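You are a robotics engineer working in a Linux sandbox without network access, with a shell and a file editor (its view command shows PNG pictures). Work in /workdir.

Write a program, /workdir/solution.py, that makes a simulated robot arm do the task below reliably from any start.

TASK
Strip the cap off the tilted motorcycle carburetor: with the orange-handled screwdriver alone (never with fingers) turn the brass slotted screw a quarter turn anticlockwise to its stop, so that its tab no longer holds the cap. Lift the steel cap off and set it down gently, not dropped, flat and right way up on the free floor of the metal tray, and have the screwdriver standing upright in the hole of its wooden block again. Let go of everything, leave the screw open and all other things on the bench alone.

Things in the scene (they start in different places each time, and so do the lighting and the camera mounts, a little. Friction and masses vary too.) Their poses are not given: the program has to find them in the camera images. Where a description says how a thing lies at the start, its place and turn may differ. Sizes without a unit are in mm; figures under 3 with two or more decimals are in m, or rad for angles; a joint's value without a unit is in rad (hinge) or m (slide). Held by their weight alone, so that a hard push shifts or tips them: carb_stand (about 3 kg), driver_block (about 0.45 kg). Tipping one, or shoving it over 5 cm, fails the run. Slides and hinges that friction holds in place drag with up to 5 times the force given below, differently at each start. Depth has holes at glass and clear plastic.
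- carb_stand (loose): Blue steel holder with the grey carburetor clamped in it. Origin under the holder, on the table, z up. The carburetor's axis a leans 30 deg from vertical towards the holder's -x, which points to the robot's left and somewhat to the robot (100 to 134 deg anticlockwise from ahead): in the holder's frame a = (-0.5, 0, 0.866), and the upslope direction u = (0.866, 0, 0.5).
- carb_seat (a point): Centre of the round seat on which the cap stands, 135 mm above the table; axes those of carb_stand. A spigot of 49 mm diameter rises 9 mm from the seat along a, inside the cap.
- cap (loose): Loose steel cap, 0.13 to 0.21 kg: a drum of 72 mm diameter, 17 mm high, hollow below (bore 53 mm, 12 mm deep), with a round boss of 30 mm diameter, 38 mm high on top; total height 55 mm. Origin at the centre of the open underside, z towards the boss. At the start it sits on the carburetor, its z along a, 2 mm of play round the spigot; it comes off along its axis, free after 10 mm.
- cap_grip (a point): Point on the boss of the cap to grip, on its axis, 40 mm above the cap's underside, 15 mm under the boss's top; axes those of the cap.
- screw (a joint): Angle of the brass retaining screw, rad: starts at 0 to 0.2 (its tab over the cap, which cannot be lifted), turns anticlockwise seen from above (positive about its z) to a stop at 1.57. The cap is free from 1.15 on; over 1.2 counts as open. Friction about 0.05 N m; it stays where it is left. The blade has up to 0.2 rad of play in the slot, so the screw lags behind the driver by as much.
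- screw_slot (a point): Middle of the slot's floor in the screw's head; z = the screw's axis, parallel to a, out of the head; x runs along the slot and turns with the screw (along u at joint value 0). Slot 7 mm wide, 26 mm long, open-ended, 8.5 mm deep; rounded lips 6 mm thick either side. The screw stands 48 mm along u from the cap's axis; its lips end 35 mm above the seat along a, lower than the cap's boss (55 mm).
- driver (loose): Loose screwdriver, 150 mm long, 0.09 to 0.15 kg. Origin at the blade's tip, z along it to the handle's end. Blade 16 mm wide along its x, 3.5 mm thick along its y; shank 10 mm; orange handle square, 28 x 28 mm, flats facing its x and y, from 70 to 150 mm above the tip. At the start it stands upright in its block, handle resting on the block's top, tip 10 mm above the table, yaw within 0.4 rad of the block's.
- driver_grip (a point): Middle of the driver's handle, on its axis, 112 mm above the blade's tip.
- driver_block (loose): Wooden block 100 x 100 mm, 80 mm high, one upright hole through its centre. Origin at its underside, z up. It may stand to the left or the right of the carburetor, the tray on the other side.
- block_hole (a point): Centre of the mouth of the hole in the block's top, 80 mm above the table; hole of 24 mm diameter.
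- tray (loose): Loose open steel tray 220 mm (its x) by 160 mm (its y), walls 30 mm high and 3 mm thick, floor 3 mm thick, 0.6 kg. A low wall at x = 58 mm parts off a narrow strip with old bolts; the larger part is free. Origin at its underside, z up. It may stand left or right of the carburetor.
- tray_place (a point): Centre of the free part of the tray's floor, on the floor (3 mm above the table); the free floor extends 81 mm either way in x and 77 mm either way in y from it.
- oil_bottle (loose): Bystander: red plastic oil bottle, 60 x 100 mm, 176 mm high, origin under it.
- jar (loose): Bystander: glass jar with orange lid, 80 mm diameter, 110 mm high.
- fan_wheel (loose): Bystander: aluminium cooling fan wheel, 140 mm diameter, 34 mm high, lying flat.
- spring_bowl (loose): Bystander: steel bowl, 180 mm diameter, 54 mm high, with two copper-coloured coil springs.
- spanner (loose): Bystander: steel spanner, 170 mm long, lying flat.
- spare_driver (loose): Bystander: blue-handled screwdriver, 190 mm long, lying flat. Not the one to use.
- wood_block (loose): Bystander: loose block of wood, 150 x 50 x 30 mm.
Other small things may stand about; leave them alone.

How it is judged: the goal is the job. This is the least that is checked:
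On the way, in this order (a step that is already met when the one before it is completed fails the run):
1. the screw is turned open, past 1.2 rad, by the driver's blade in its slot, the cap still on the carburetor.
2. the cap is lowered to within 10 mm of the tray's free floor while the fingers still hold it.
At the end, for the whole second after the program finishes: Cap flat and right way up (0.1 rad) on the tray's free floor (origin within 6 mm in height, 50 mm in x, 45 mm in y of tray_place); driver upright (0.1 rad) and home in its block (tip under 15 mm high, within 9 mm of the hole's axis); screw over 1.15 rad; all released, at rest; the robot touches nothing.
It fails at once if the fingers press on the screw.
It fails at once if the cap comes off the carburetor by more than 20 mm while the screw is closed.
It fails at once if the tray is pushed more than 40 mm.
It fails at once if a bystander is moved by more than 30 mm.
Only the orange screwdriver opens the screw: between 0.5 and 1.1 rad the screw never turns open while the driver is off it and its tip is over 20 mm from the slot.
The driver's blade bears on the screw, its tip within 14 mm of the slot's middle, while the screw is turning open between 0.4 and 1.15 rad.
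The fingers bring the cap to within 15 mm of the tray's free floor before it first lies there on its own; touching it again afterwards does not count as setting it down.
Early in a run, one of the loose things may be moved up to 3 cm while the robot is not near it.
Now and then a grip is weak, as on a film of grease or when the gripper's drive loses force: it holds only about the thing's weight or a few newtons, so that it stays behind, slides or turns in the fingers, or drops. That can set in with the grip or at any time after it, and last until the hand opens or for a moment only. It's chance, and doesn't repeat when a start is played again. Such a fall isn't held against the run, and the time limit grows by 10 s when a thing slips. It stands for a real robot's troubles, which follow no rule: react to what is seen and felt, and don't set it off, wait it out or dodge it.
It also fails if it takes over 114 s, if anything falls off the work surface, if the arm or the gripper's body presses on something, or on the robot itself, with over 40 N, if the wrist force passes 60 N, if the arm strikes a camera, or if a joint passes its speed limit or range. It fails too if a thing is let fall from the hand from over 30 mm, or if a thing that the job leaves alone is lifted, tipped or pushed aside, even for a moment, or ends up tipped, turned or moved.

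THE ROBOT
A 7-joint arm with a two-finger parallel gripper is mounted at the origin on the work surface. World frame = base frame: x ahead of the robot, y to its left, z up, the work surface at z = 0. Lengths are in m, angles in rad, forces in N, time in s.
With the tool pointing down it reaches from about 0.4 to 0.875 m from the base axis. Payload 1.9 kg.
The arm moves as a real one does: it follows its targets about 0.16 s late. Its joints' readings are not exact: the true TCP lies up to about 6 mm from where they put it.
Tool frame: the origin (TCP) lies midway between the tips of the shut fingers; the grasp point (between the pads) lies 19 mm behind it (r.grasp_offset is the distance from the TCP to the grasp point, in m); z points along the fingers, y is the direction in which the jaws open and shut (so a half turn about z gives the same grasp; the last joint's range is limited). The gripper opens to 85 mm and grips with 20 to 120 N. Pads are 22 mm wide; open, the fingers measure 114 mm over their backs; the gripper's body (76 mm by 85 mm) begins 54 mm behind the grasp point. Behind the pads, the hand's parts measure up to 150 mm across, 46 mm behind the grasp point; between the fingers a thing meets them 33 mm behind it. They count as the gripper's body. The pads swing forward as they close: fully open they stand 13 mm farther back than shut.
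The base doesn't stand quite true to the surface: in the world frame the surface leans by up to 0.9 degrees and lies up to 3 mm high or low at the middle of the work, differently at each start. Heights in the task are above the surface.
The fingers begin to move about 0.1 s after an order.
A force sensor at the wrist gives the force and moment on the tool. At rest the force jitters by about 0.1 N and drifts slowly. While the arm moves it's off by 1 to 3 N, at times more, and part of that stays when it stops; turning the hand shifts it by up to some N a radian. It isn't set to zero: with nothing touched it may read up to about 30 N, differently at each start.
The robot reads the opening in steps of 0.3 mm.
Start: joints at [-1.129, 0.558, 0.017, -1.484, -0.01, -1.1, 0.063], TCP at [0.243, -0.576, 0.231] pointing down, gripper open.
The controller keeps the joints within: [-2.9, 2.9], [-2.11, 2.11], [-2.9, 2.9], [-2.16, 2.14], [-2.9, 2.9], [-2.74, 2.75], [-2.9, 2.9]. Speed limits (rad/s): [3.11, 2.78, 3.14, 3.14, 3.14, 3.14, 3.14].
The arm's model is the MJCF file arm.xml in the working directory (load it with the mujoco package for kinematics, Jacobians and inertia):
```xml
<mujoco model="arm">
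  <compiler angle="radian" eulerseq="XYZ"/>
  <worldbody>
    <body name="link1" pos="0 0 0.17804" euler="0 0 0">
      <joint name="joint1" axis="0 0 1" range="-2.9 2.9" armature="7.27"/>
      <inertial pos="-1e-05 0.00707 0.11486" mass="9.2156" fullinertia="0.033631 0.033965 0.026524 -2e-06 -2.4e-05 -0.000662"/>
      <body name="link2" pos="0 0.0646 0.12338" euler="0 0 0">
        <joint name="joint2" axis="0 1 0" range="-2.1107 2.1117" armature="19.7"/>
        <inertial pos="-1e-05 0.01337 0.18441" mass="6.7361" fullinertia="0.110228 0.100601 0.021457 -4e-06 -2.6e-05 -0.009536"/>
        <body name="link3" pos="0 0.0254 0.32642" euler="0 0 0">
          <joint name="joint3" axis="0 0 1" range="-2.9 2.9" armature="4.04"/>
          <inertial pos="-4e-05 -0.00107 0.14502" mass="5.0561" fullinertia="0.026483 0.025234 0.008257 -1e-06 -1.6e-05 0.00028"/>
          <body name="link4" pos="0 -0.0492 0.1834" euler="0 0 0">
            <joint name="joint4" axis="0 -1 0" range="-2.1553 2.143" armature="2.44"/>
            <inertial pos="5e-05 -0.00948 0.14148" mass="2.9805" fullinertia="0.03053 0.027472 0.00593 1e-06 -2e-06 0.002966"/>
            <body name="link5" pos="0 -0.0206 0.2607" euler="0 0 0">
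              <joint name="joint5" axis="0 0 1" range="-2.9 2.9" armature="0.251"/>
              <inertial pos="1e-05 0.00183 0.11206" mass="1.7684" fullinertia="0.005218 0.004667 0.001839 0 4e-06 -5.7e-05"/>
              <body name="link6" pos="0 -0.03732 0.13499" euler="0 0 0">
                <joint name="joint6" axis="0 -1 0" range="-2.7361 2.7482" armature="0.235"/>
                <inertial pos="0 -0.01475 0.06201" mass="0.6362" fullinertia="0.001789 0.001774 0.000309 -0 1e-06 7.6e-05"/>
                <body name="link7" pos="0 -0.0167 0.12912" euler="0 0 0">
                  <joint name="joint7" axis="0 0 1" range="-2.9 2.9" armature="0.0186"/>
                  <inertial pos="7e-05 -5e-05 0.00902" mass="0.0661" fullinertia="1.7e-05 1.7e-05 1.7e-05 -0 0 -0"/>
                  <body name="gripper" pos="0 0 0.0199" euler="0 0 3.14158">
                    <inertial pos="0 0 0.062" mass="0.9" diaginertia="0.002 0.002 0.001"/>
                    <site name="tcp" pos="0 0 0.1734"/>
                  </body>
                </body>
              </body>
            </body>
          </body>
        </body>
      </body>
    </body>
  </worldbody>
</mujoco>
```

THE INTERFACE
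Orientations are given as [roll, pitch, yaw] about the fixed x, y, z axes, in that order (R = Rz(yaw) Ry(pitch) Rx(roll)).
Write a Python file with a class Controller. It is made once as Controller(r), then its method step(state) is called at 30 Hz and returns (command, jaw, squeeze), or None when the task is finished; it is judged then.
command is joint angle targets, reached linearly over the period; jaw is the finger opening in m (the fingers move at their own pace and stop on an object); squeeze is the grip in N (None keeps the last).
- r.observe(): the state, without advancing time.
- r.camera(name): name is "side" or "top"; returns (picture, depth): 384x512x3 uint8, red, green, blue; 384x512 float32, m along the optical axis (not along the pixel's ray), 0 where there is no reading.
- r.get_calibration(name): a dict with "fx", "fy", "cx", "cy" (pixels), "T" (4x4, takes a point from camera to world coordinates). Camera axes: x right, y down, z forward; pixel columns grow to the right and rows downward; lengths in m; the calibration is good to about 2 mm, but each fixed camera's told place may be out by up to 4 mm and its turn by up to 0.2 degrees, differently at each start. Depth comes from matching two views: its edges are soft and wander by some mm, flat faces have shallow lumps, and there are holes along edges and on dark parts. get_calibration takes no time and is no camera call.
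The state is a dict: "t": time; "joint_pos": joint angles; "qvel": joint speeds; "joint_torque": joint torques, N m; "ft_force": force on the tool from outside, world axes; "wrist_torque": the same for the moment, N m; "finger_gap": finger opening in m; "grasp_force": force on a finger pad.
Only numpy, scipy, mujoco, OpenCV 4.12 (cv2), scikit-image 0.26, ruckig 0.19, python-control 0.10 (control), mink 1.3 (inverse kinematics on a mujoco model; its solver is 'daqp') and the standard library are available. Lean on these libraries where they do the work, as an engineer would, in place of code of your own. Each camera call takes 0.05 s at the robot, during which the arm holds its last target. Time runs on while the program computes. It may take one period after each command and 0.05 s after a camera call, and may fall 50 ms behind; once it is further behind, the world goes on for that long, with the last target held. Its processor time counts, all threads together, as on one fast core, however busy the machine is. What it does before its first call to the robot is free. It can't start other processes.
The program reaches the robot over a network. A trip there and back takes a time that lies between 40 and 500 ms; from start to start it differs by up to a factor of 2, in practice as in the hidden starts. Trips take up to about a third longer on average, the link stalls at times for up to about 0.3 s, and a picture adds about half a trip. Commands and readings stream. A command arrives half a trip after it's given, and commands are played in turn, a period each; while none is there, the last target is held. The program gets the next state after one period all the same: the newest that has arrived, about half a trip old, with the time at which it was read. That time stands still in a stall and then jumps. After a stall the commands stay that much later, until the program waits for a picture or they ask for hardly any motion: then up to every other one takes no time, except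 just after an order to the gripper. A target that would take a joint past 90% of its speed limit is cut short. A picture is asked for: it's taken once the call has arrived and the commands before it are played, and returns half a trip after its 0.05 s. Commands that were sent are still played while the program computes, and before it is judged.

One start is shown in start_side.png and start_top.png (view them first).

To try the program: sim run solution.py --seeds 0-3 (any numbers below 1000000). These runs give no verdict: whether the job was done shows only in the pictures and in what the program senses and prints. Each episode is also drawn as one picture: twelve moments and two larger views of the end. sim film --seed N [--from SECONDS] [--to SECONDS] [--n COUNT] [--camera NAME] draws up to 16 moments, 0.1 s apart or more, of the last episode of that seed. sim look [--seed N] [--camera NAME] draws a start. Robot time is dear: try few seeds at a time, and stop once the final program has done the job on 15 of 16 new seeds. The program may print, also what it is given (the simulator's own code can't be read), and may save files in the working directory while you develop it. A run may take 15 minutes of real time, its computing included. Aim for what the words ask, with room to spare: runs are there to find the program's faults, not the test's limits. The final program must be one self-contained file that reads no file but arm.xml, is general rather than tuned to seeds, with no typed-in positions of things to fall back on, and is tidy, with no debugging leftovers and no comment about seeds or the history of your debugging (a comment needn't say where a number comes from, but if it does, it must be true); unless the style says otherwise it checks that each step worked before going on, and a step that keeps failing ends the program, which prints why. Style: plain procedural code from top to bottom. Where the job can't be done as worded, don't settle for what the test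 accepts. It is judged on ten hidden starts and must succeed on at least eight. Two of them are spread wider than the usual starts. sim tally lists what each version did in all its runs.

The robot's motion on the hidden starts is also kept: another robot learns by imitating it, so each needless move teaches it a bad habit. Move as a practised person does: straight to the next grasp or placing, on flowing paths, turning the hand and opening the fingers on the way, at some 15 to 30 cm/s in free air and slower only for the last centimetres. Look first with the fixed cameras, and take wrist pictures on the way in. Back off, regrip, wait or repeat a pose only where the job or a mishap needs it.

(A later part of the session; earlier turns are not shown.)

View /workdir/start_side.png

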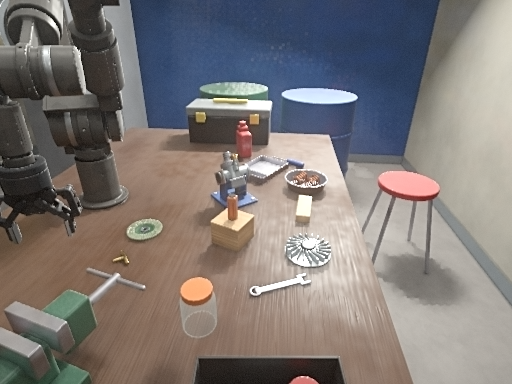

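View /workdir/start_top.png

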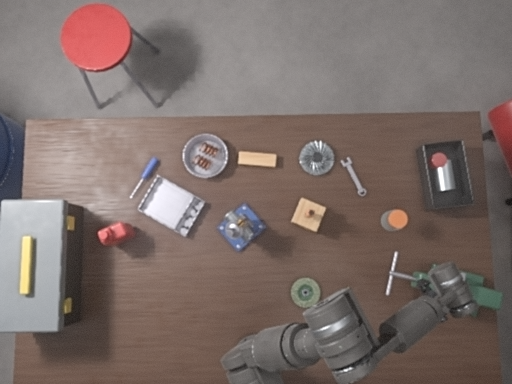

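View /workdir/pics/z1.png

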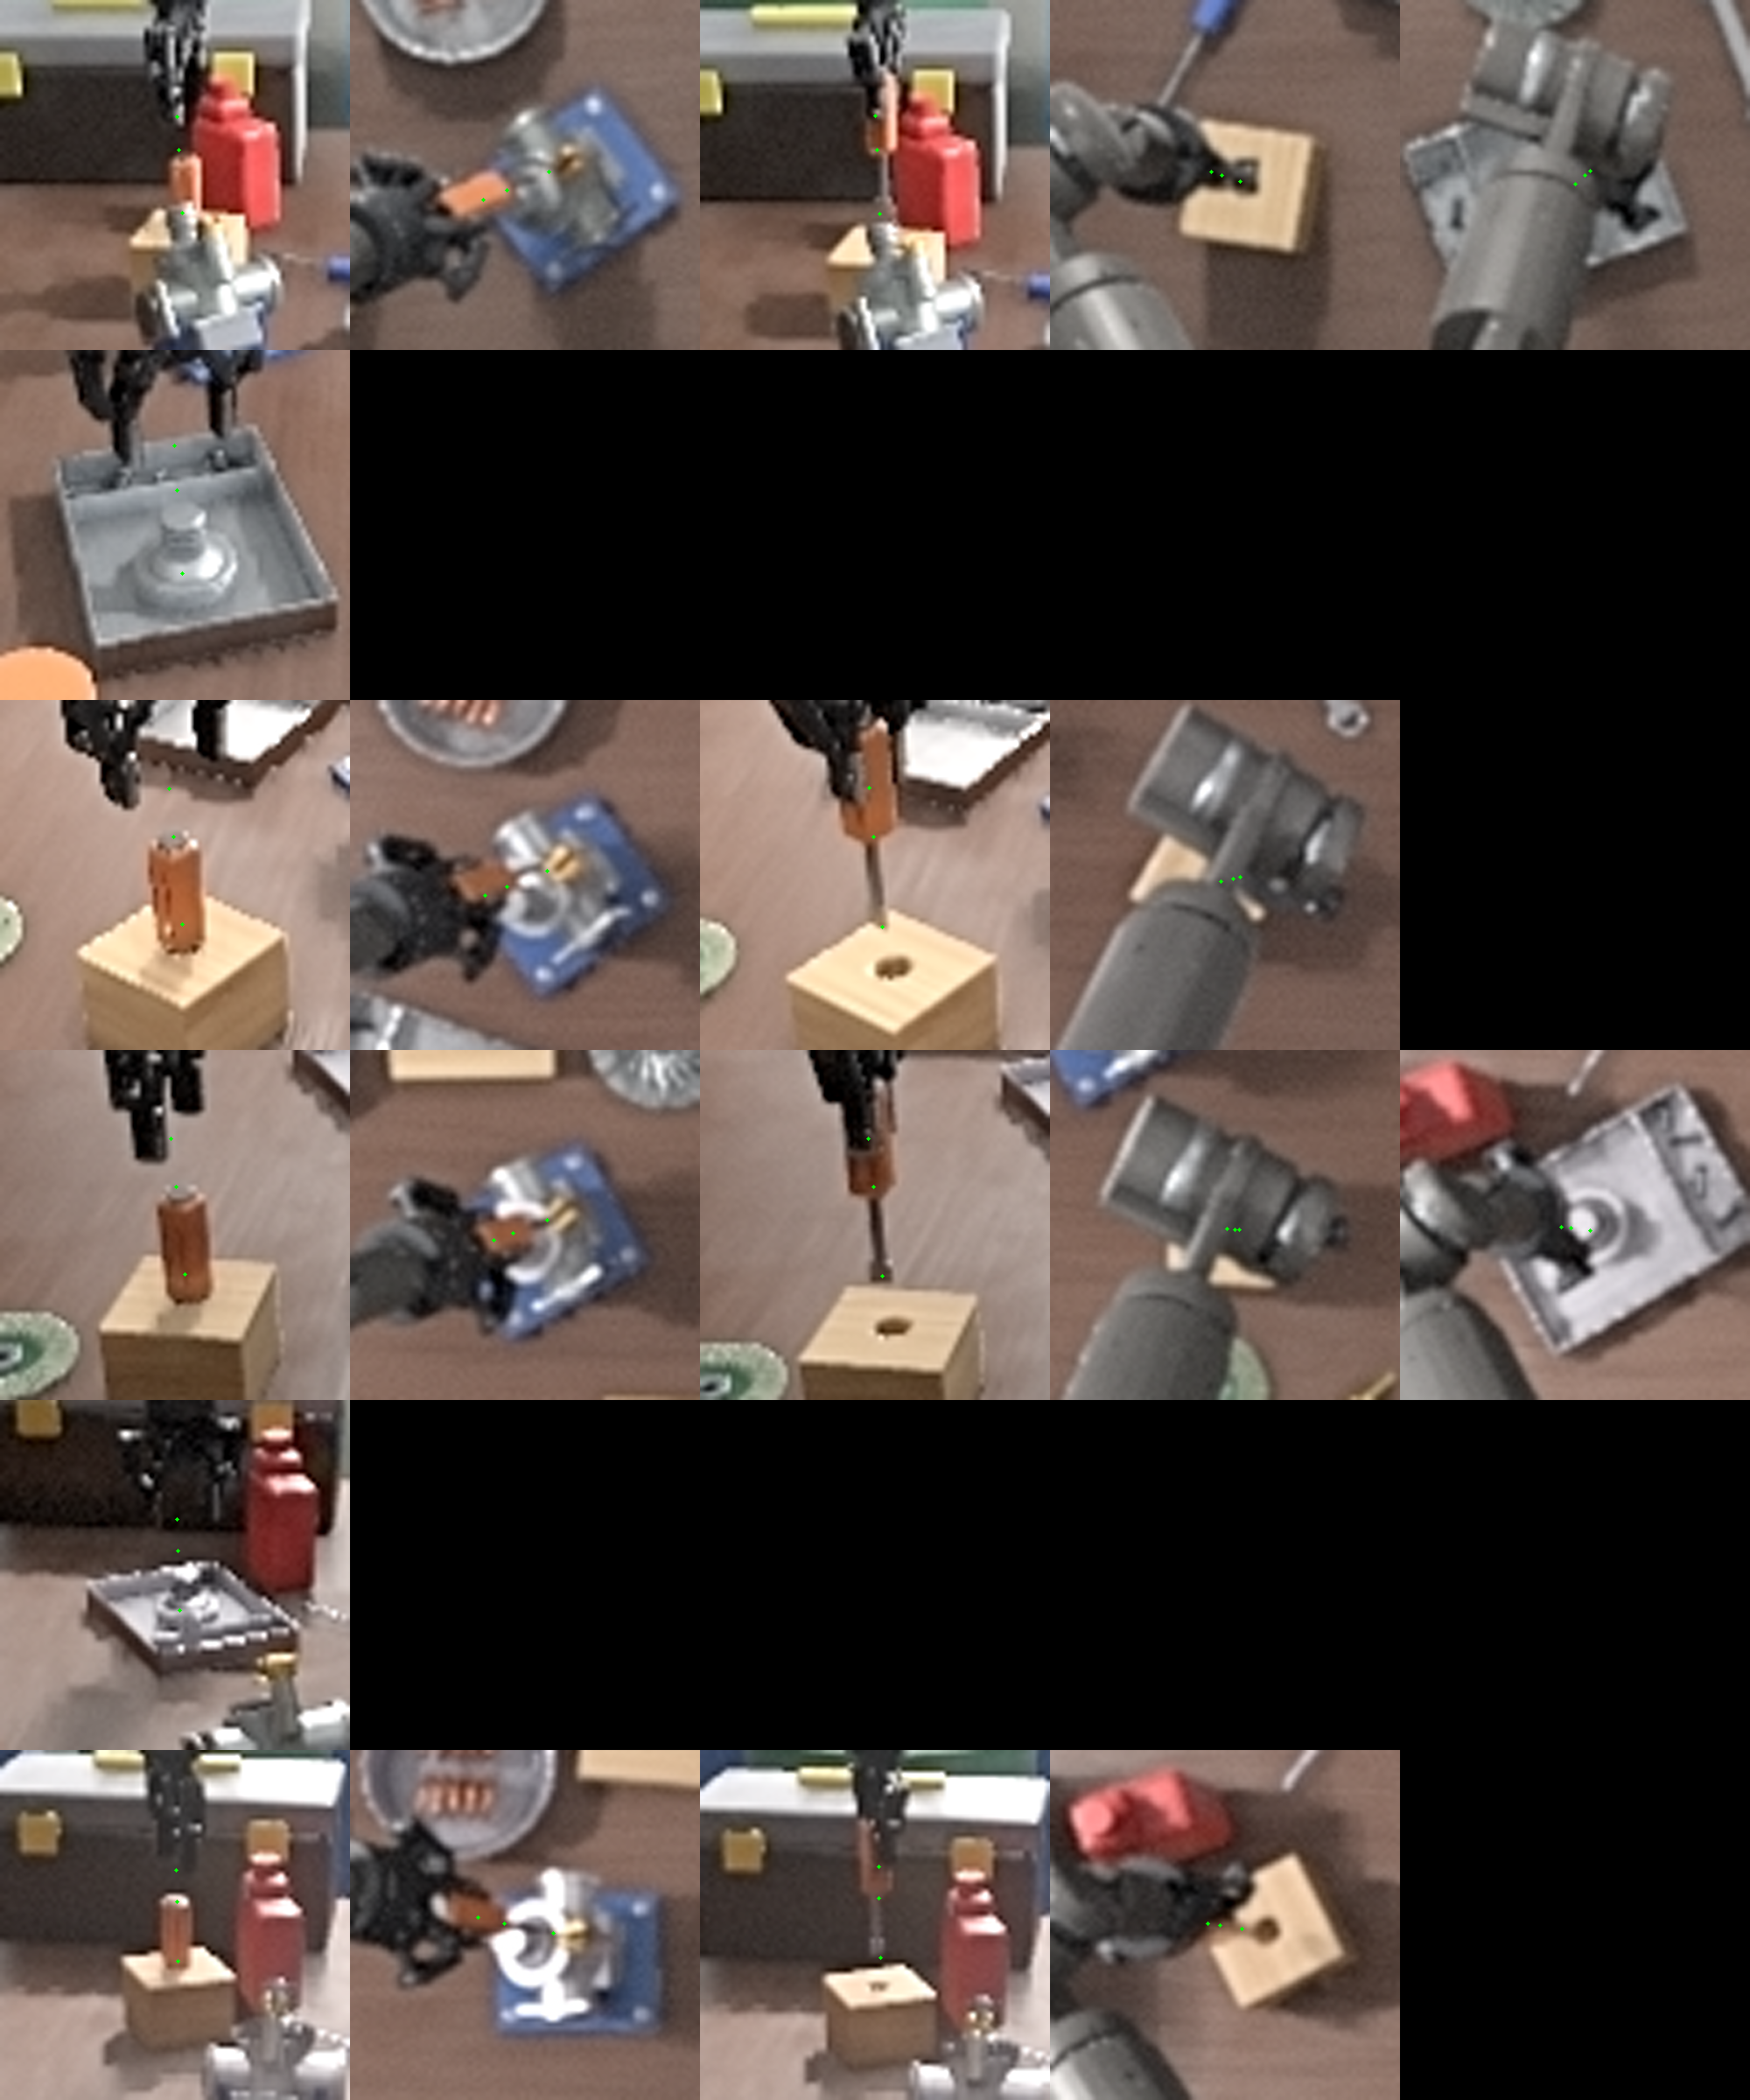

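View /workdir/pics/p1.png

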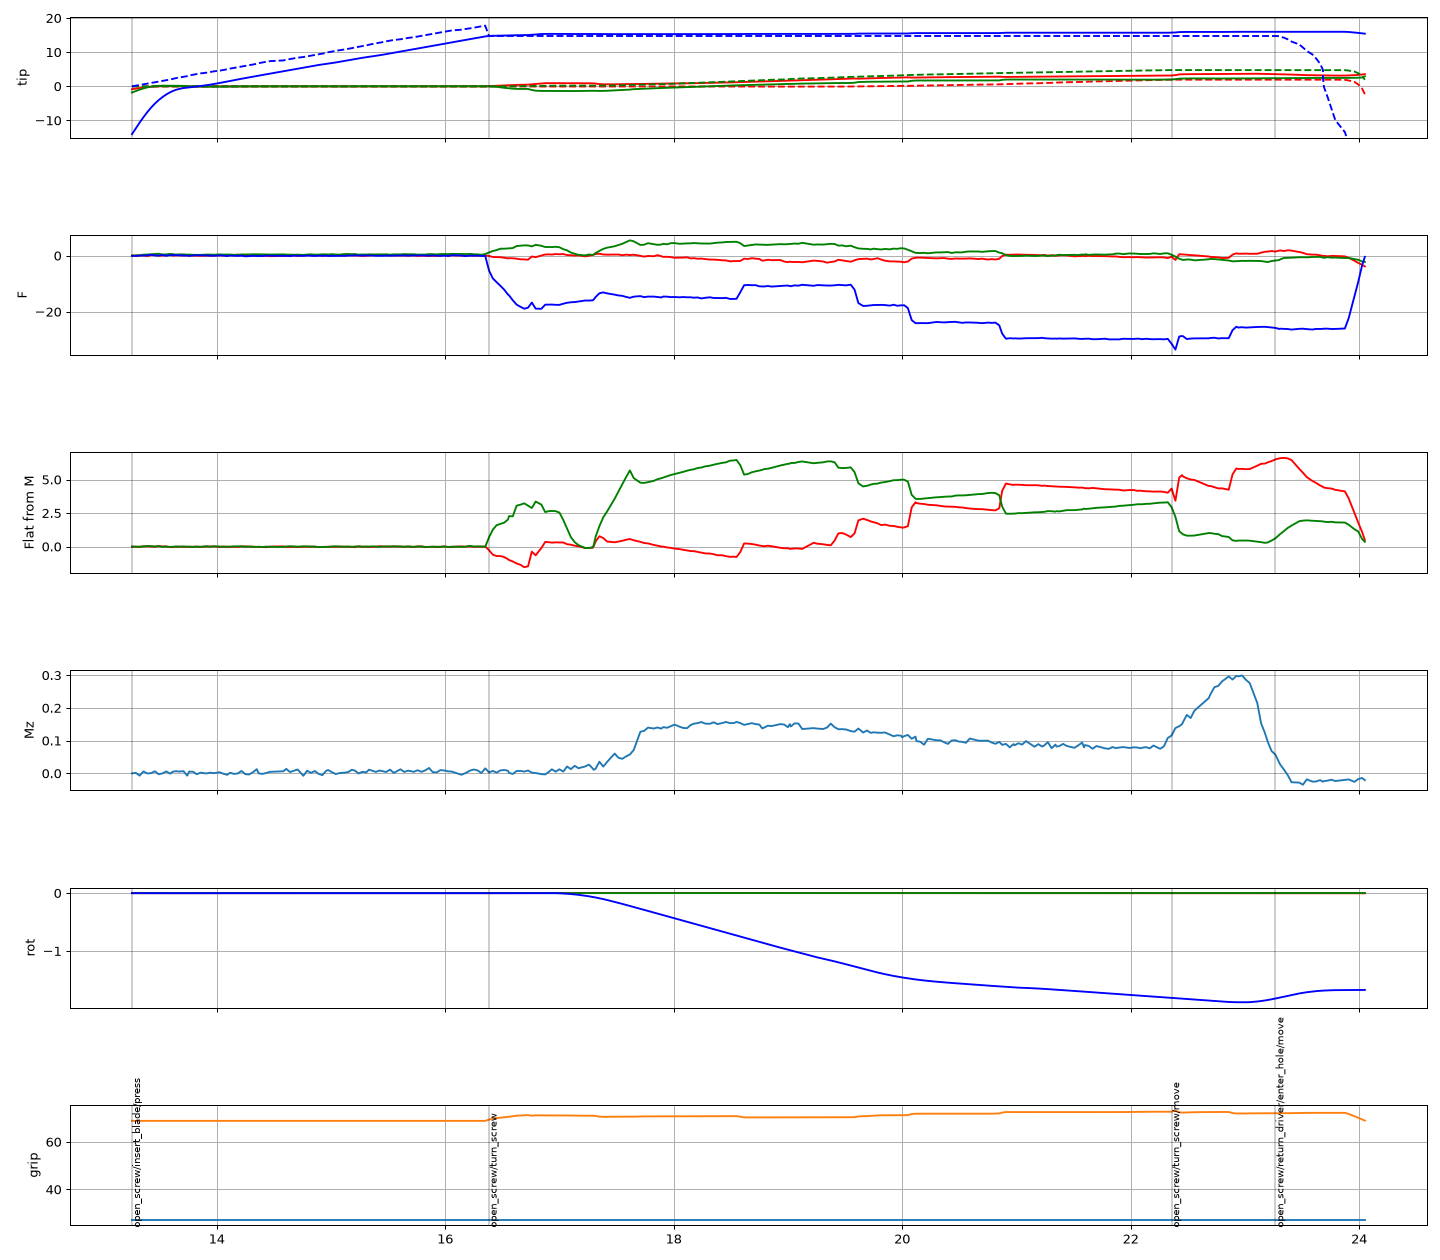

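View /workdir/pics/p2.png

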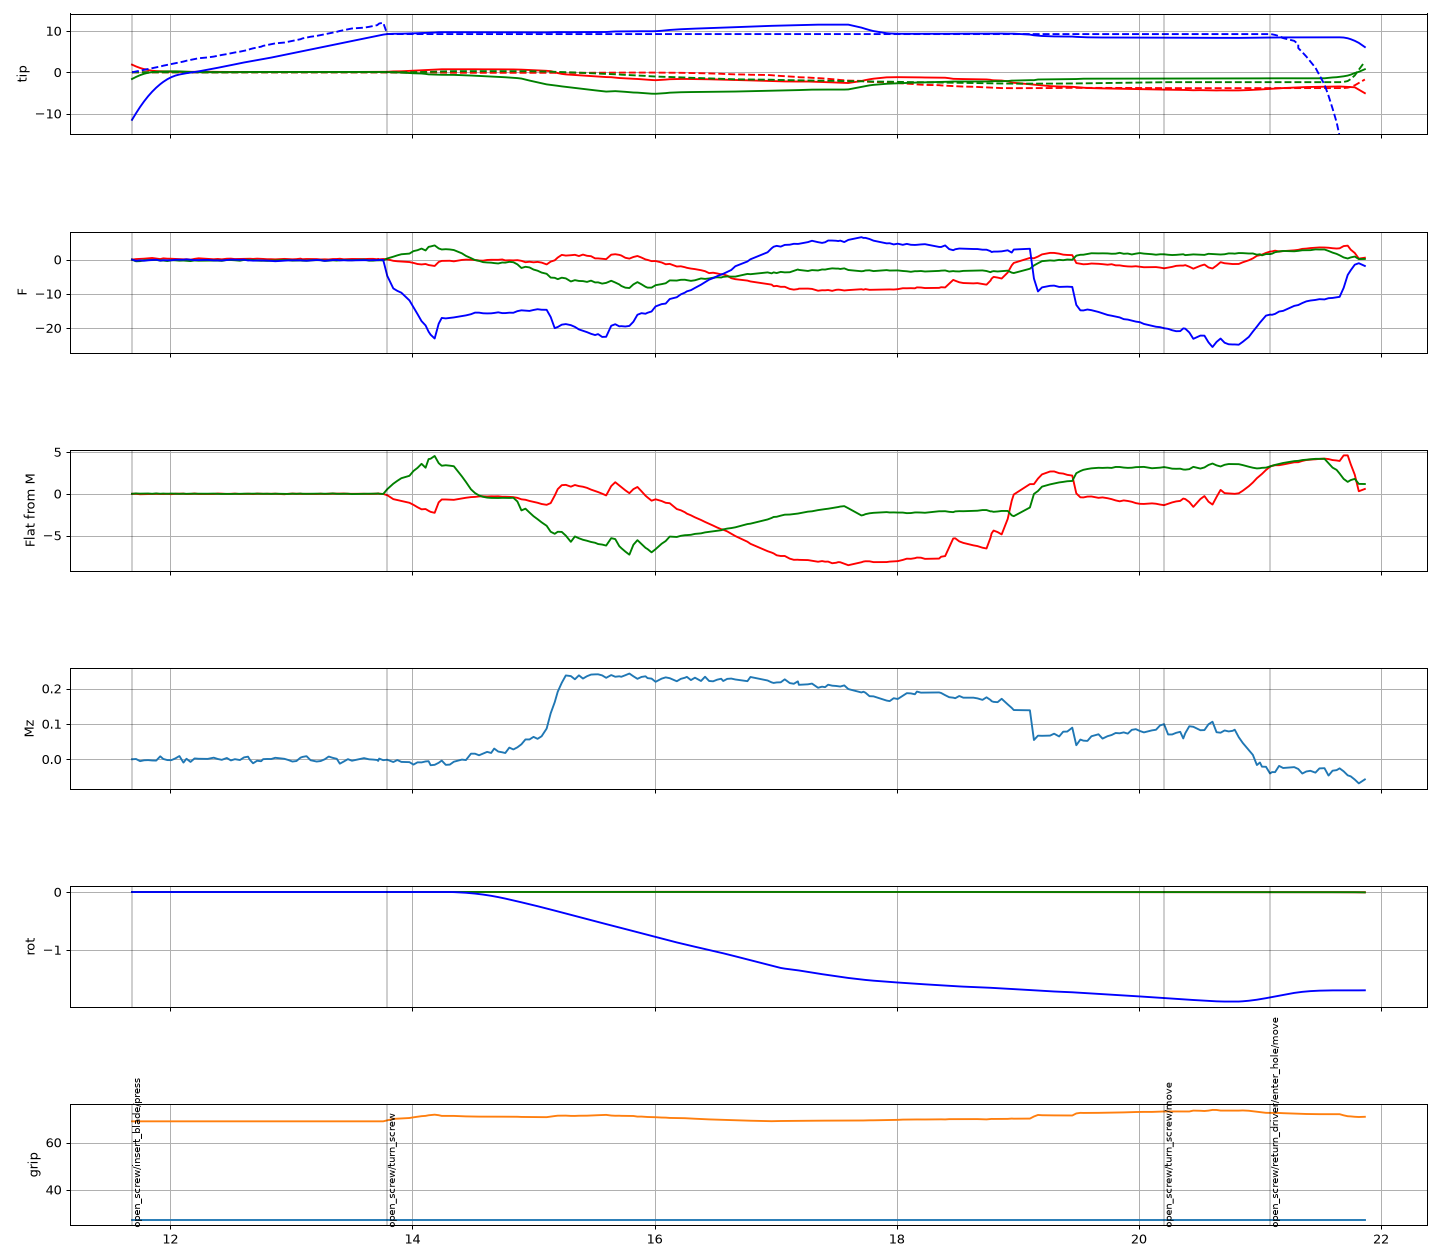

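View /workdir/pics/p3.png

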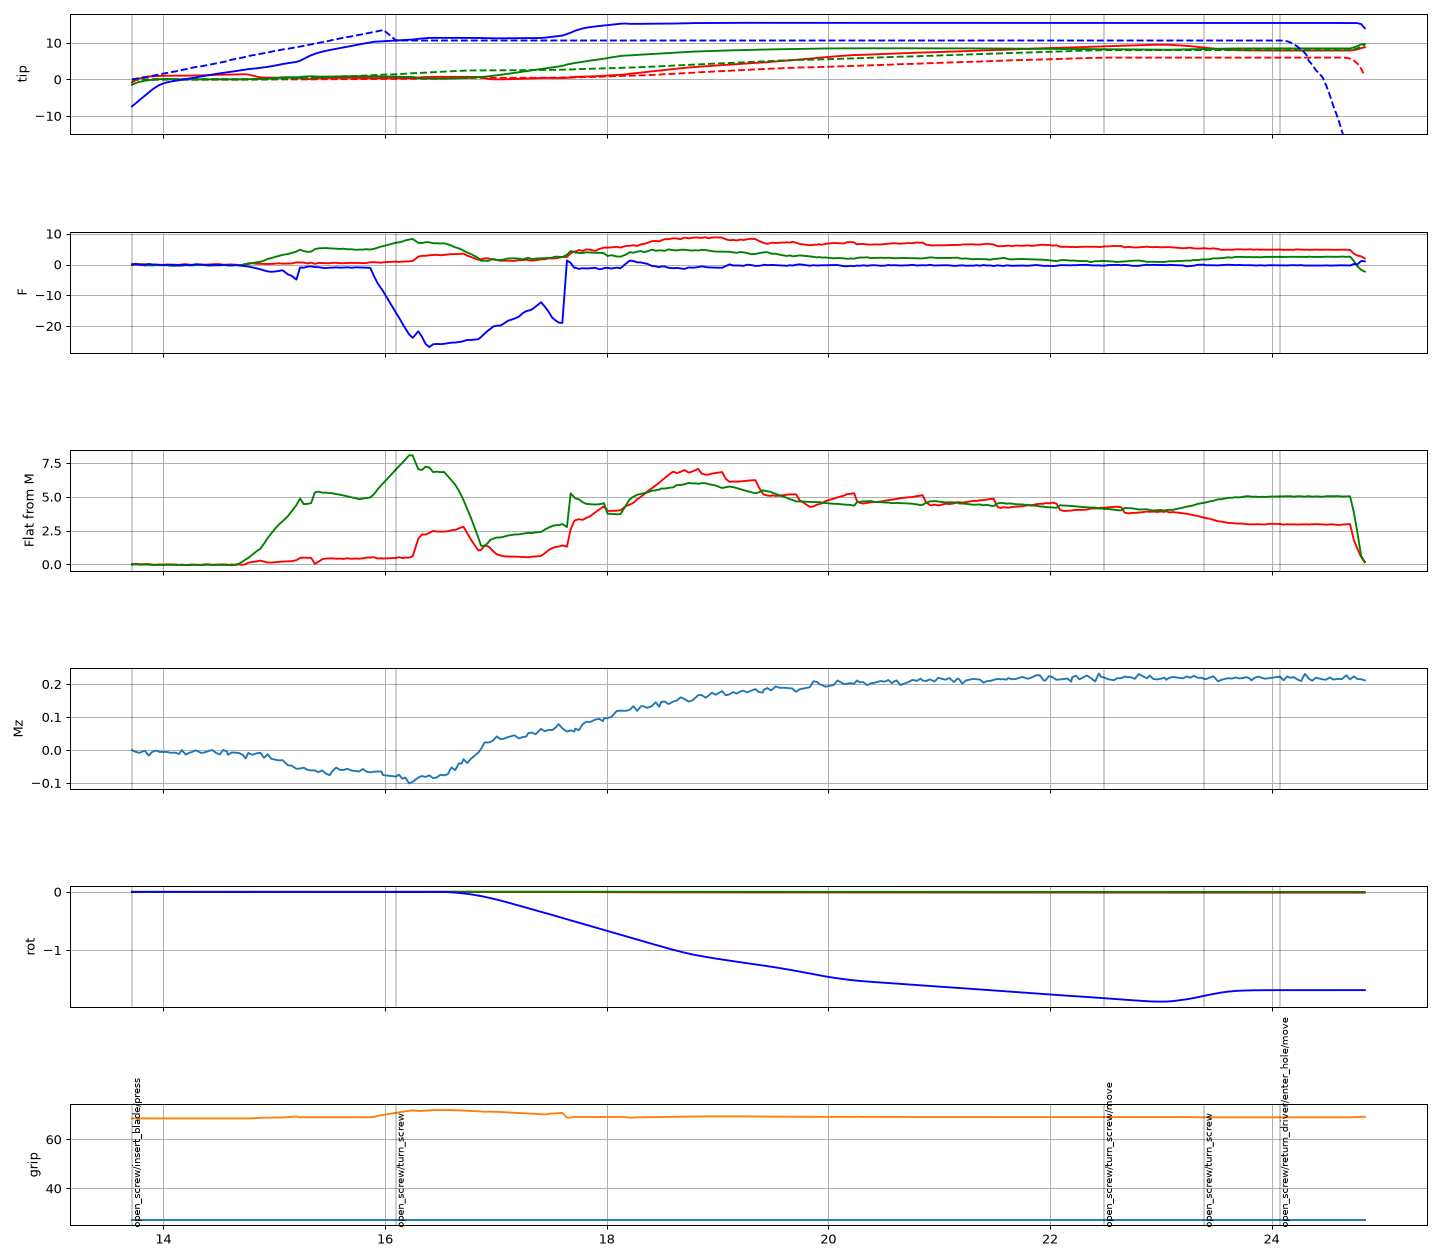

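```bash
cd /workdir; sed -i 's/load_arm(); bot.r=FR()/load_arm(); scene.screw=.1; bot.r=FR()/' off.py
cat > t4.py <<'E'
from off import *
import sys
rows=[]
for name in sys.argv[1:]:
    L=setup(name); row=[]
    p=[p for p in L['pics'][2:] if p['rot'][2,2]>-.95 and p['name']=='top'][0]
    slot,a,al=slot_pose()
    v=V(p); pos,rot=tool_pose(p['state']['joint_pos']); tip=pos+rot[:,2]*.1033
    sh=handle_shift(v,tip,rot); print(name,sh@rot*1e3, (pos-p['pos'])*1e3,L['steps'][p['k']-1]['joint_pos']-p['state']['joint_pos'])
    u,w=px(v,tip+a*.07).astype(int); Z=12
    v0=V(L['pics'][0])
    for n,img in enumerate((p['im'][...,::-1],p['im'][...,::-1],cv2.applyColorMap(np.clip(orangeness(v)*2.5,0,255).astype(np.uint8),cv2.COLORMAP_TURBO),cv2.applyColorMap(np.clip(v.tall*500,0,255).astype(np.uint8),cv2.COLORMAP_TURBO))):
        im=cv2.resize(img[w-17:w+17,u-20:u+20],None,fx=Z,fy=Z,interpolation=cv2.INTER_CUBIC); o=np.array([u-20,w-17])
        f=lambda x: tuple(((px(v,x)-o+.5)*Z).astype(int))
        for s,col in ((sh,(255,0,255)),) if n else ():
            C=[[tip+s+a*h+rot[:,:2]@np.array(c)*.014 for c in ((1,1),(1,-1),(-1,-1),(-1,1))] for h in (.07,.15)]
            for k in range(4):
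                cv2.line(im,f(C[0][k]),f(C[1][k]),col); cv2.line(im,f(C[0][k]),f(C[0][k-1]),col);cv2.line(im,f(C[1][k]),f(C[1][k-1]),col)
            cv2.line(im,f(tip+s),f(tip+s+a*.07),col)
            cv2.circle(im,f(slot+a*.005),4,(0,0,255),-1)
        row.append(im)
    rows.append(np.hstack(row))
cv2.imwrite('pics/z0.png',np.vstack(rows))
E
python t4.py 47743 22257 40619 46842 62448
cat > t6.py <<'E'
from off import *
import sys
rows=[]
for name in sys.argv[1:]:
    L=setup(name)
    p=[p for p in L['pics'][3:] if p['name']=='side' and p['rot'][2,2]<-.95][0]
    side=V(p); rot=p['rot']; point=p['pos']+rot@p['tool']
    xs, zs = np.arange(-0.06, 0.0601, 0.0005), np.arange(-0.14, 0.0401, 0.0005)
    plane = point + xs[:, None, None] * rot[:, 0] + zs[None, :, None] * rot[:, 2]
    change = abs(side.rgb - scene.first_side.rgb).mean(-1)
    print(np.median(side.rgb/(scene.first_side.rgb+1)))
    g=lambda a: np.repeat(np.clip(a.T,0,255).astype(np.uint8)[...,None],3,2)
    rows.append(np.vstack([np.stack([sample(side,side.rgb[...,k],plane).T for k in (2,1,0)],-1).astype(np.uint8),g(sample(side,change,plane)*7),g(sample(side,orangeness(side),plane)*4),g(np.nan_to_num(sample(side,np.linalg.norm((side.points-point)[...,:2],axis=-1),plane,0)*2000,nan=128))]))
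cv2.imwrite('pics/z1.png',np.hstack(rows))
E
python t6.py 22257 40619 46842 62448
```

View /workdir/pics/z0.png

View /workdir/pics/z1.png

```text
handle score 23.66813
47743 [-2.99024517e+00 -1.04569979e+01  6.28889199e-16] [ 0.11143749 -0.30999729  0.31452266] [ 2.10402024e-03 -9.18922333e-04 -6.84272204e-06  2.41322449e-03
  7.31191973e-04 -1.04933731e-03 -2.30063365e-04]
handle score 32.450703
22257 [-1.93510779e+00 -3.95119270e+00 -2.72102477e-16] [ 0.10302281 -0.7894428   0.45439404] [ 3.58003532e-03 -2.58594786e-03 -1.60219669e-05  4.15587235e-03
  4.24577596e-03 -4.79142541e-03 -2.55679581e-03]
handle score 17.71531
40619 [ 5.38921805e+00 -5.87582313e+00  6.92795045e-16] [ 0.10145123 -0.21197903  0.15844228] [ 1.49751895e-03 -8.88482448e-04 -5.58696565e-06  4.29364509e-03
  5.24592323e-04 -7.65030713e-04 -1.98652198e-04]
handle score 26.34934
46842 [ 5.60941187e+00 -2.59180459e+00 -9.73006366e-16] [-0.18265907 -0.23152124  0.02864107] [ 6.29567210e-03 -4.05827724e-03  4.13615576e-06  7.20702245e-06
  5.42017739e-03 -4.28549834e-03 -3.28432579e-03]
handle score 16.310377
62448 [-7.01134574e+00 -9.91955324e+00  3.36027326e-15] [0.01758947 0.14026539 0.13559551] [ 0.00127334 -0.00127454  0.00184255  0.00463352  0.00047246 -0.00304817
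 -0.00074855]
0.9892473
1.0124223
0.99375
1.0
/workdir/t4.py:12: RuntimeWarning: invalid value encountered in cast
  for n,img in enumerate((p['im'][...,::-1],p['im'][...,::-1],cv2.applyColorMap(np.clip(orangeness(v)*2.5,0,255).astype(np.uint8),cv2.COLORMAP_TURBO),cv2.applyColorMap(np.clip(v.tall*500,0,255).astype(np.uint8),cv2.COLORMAP_TURBO))):
```

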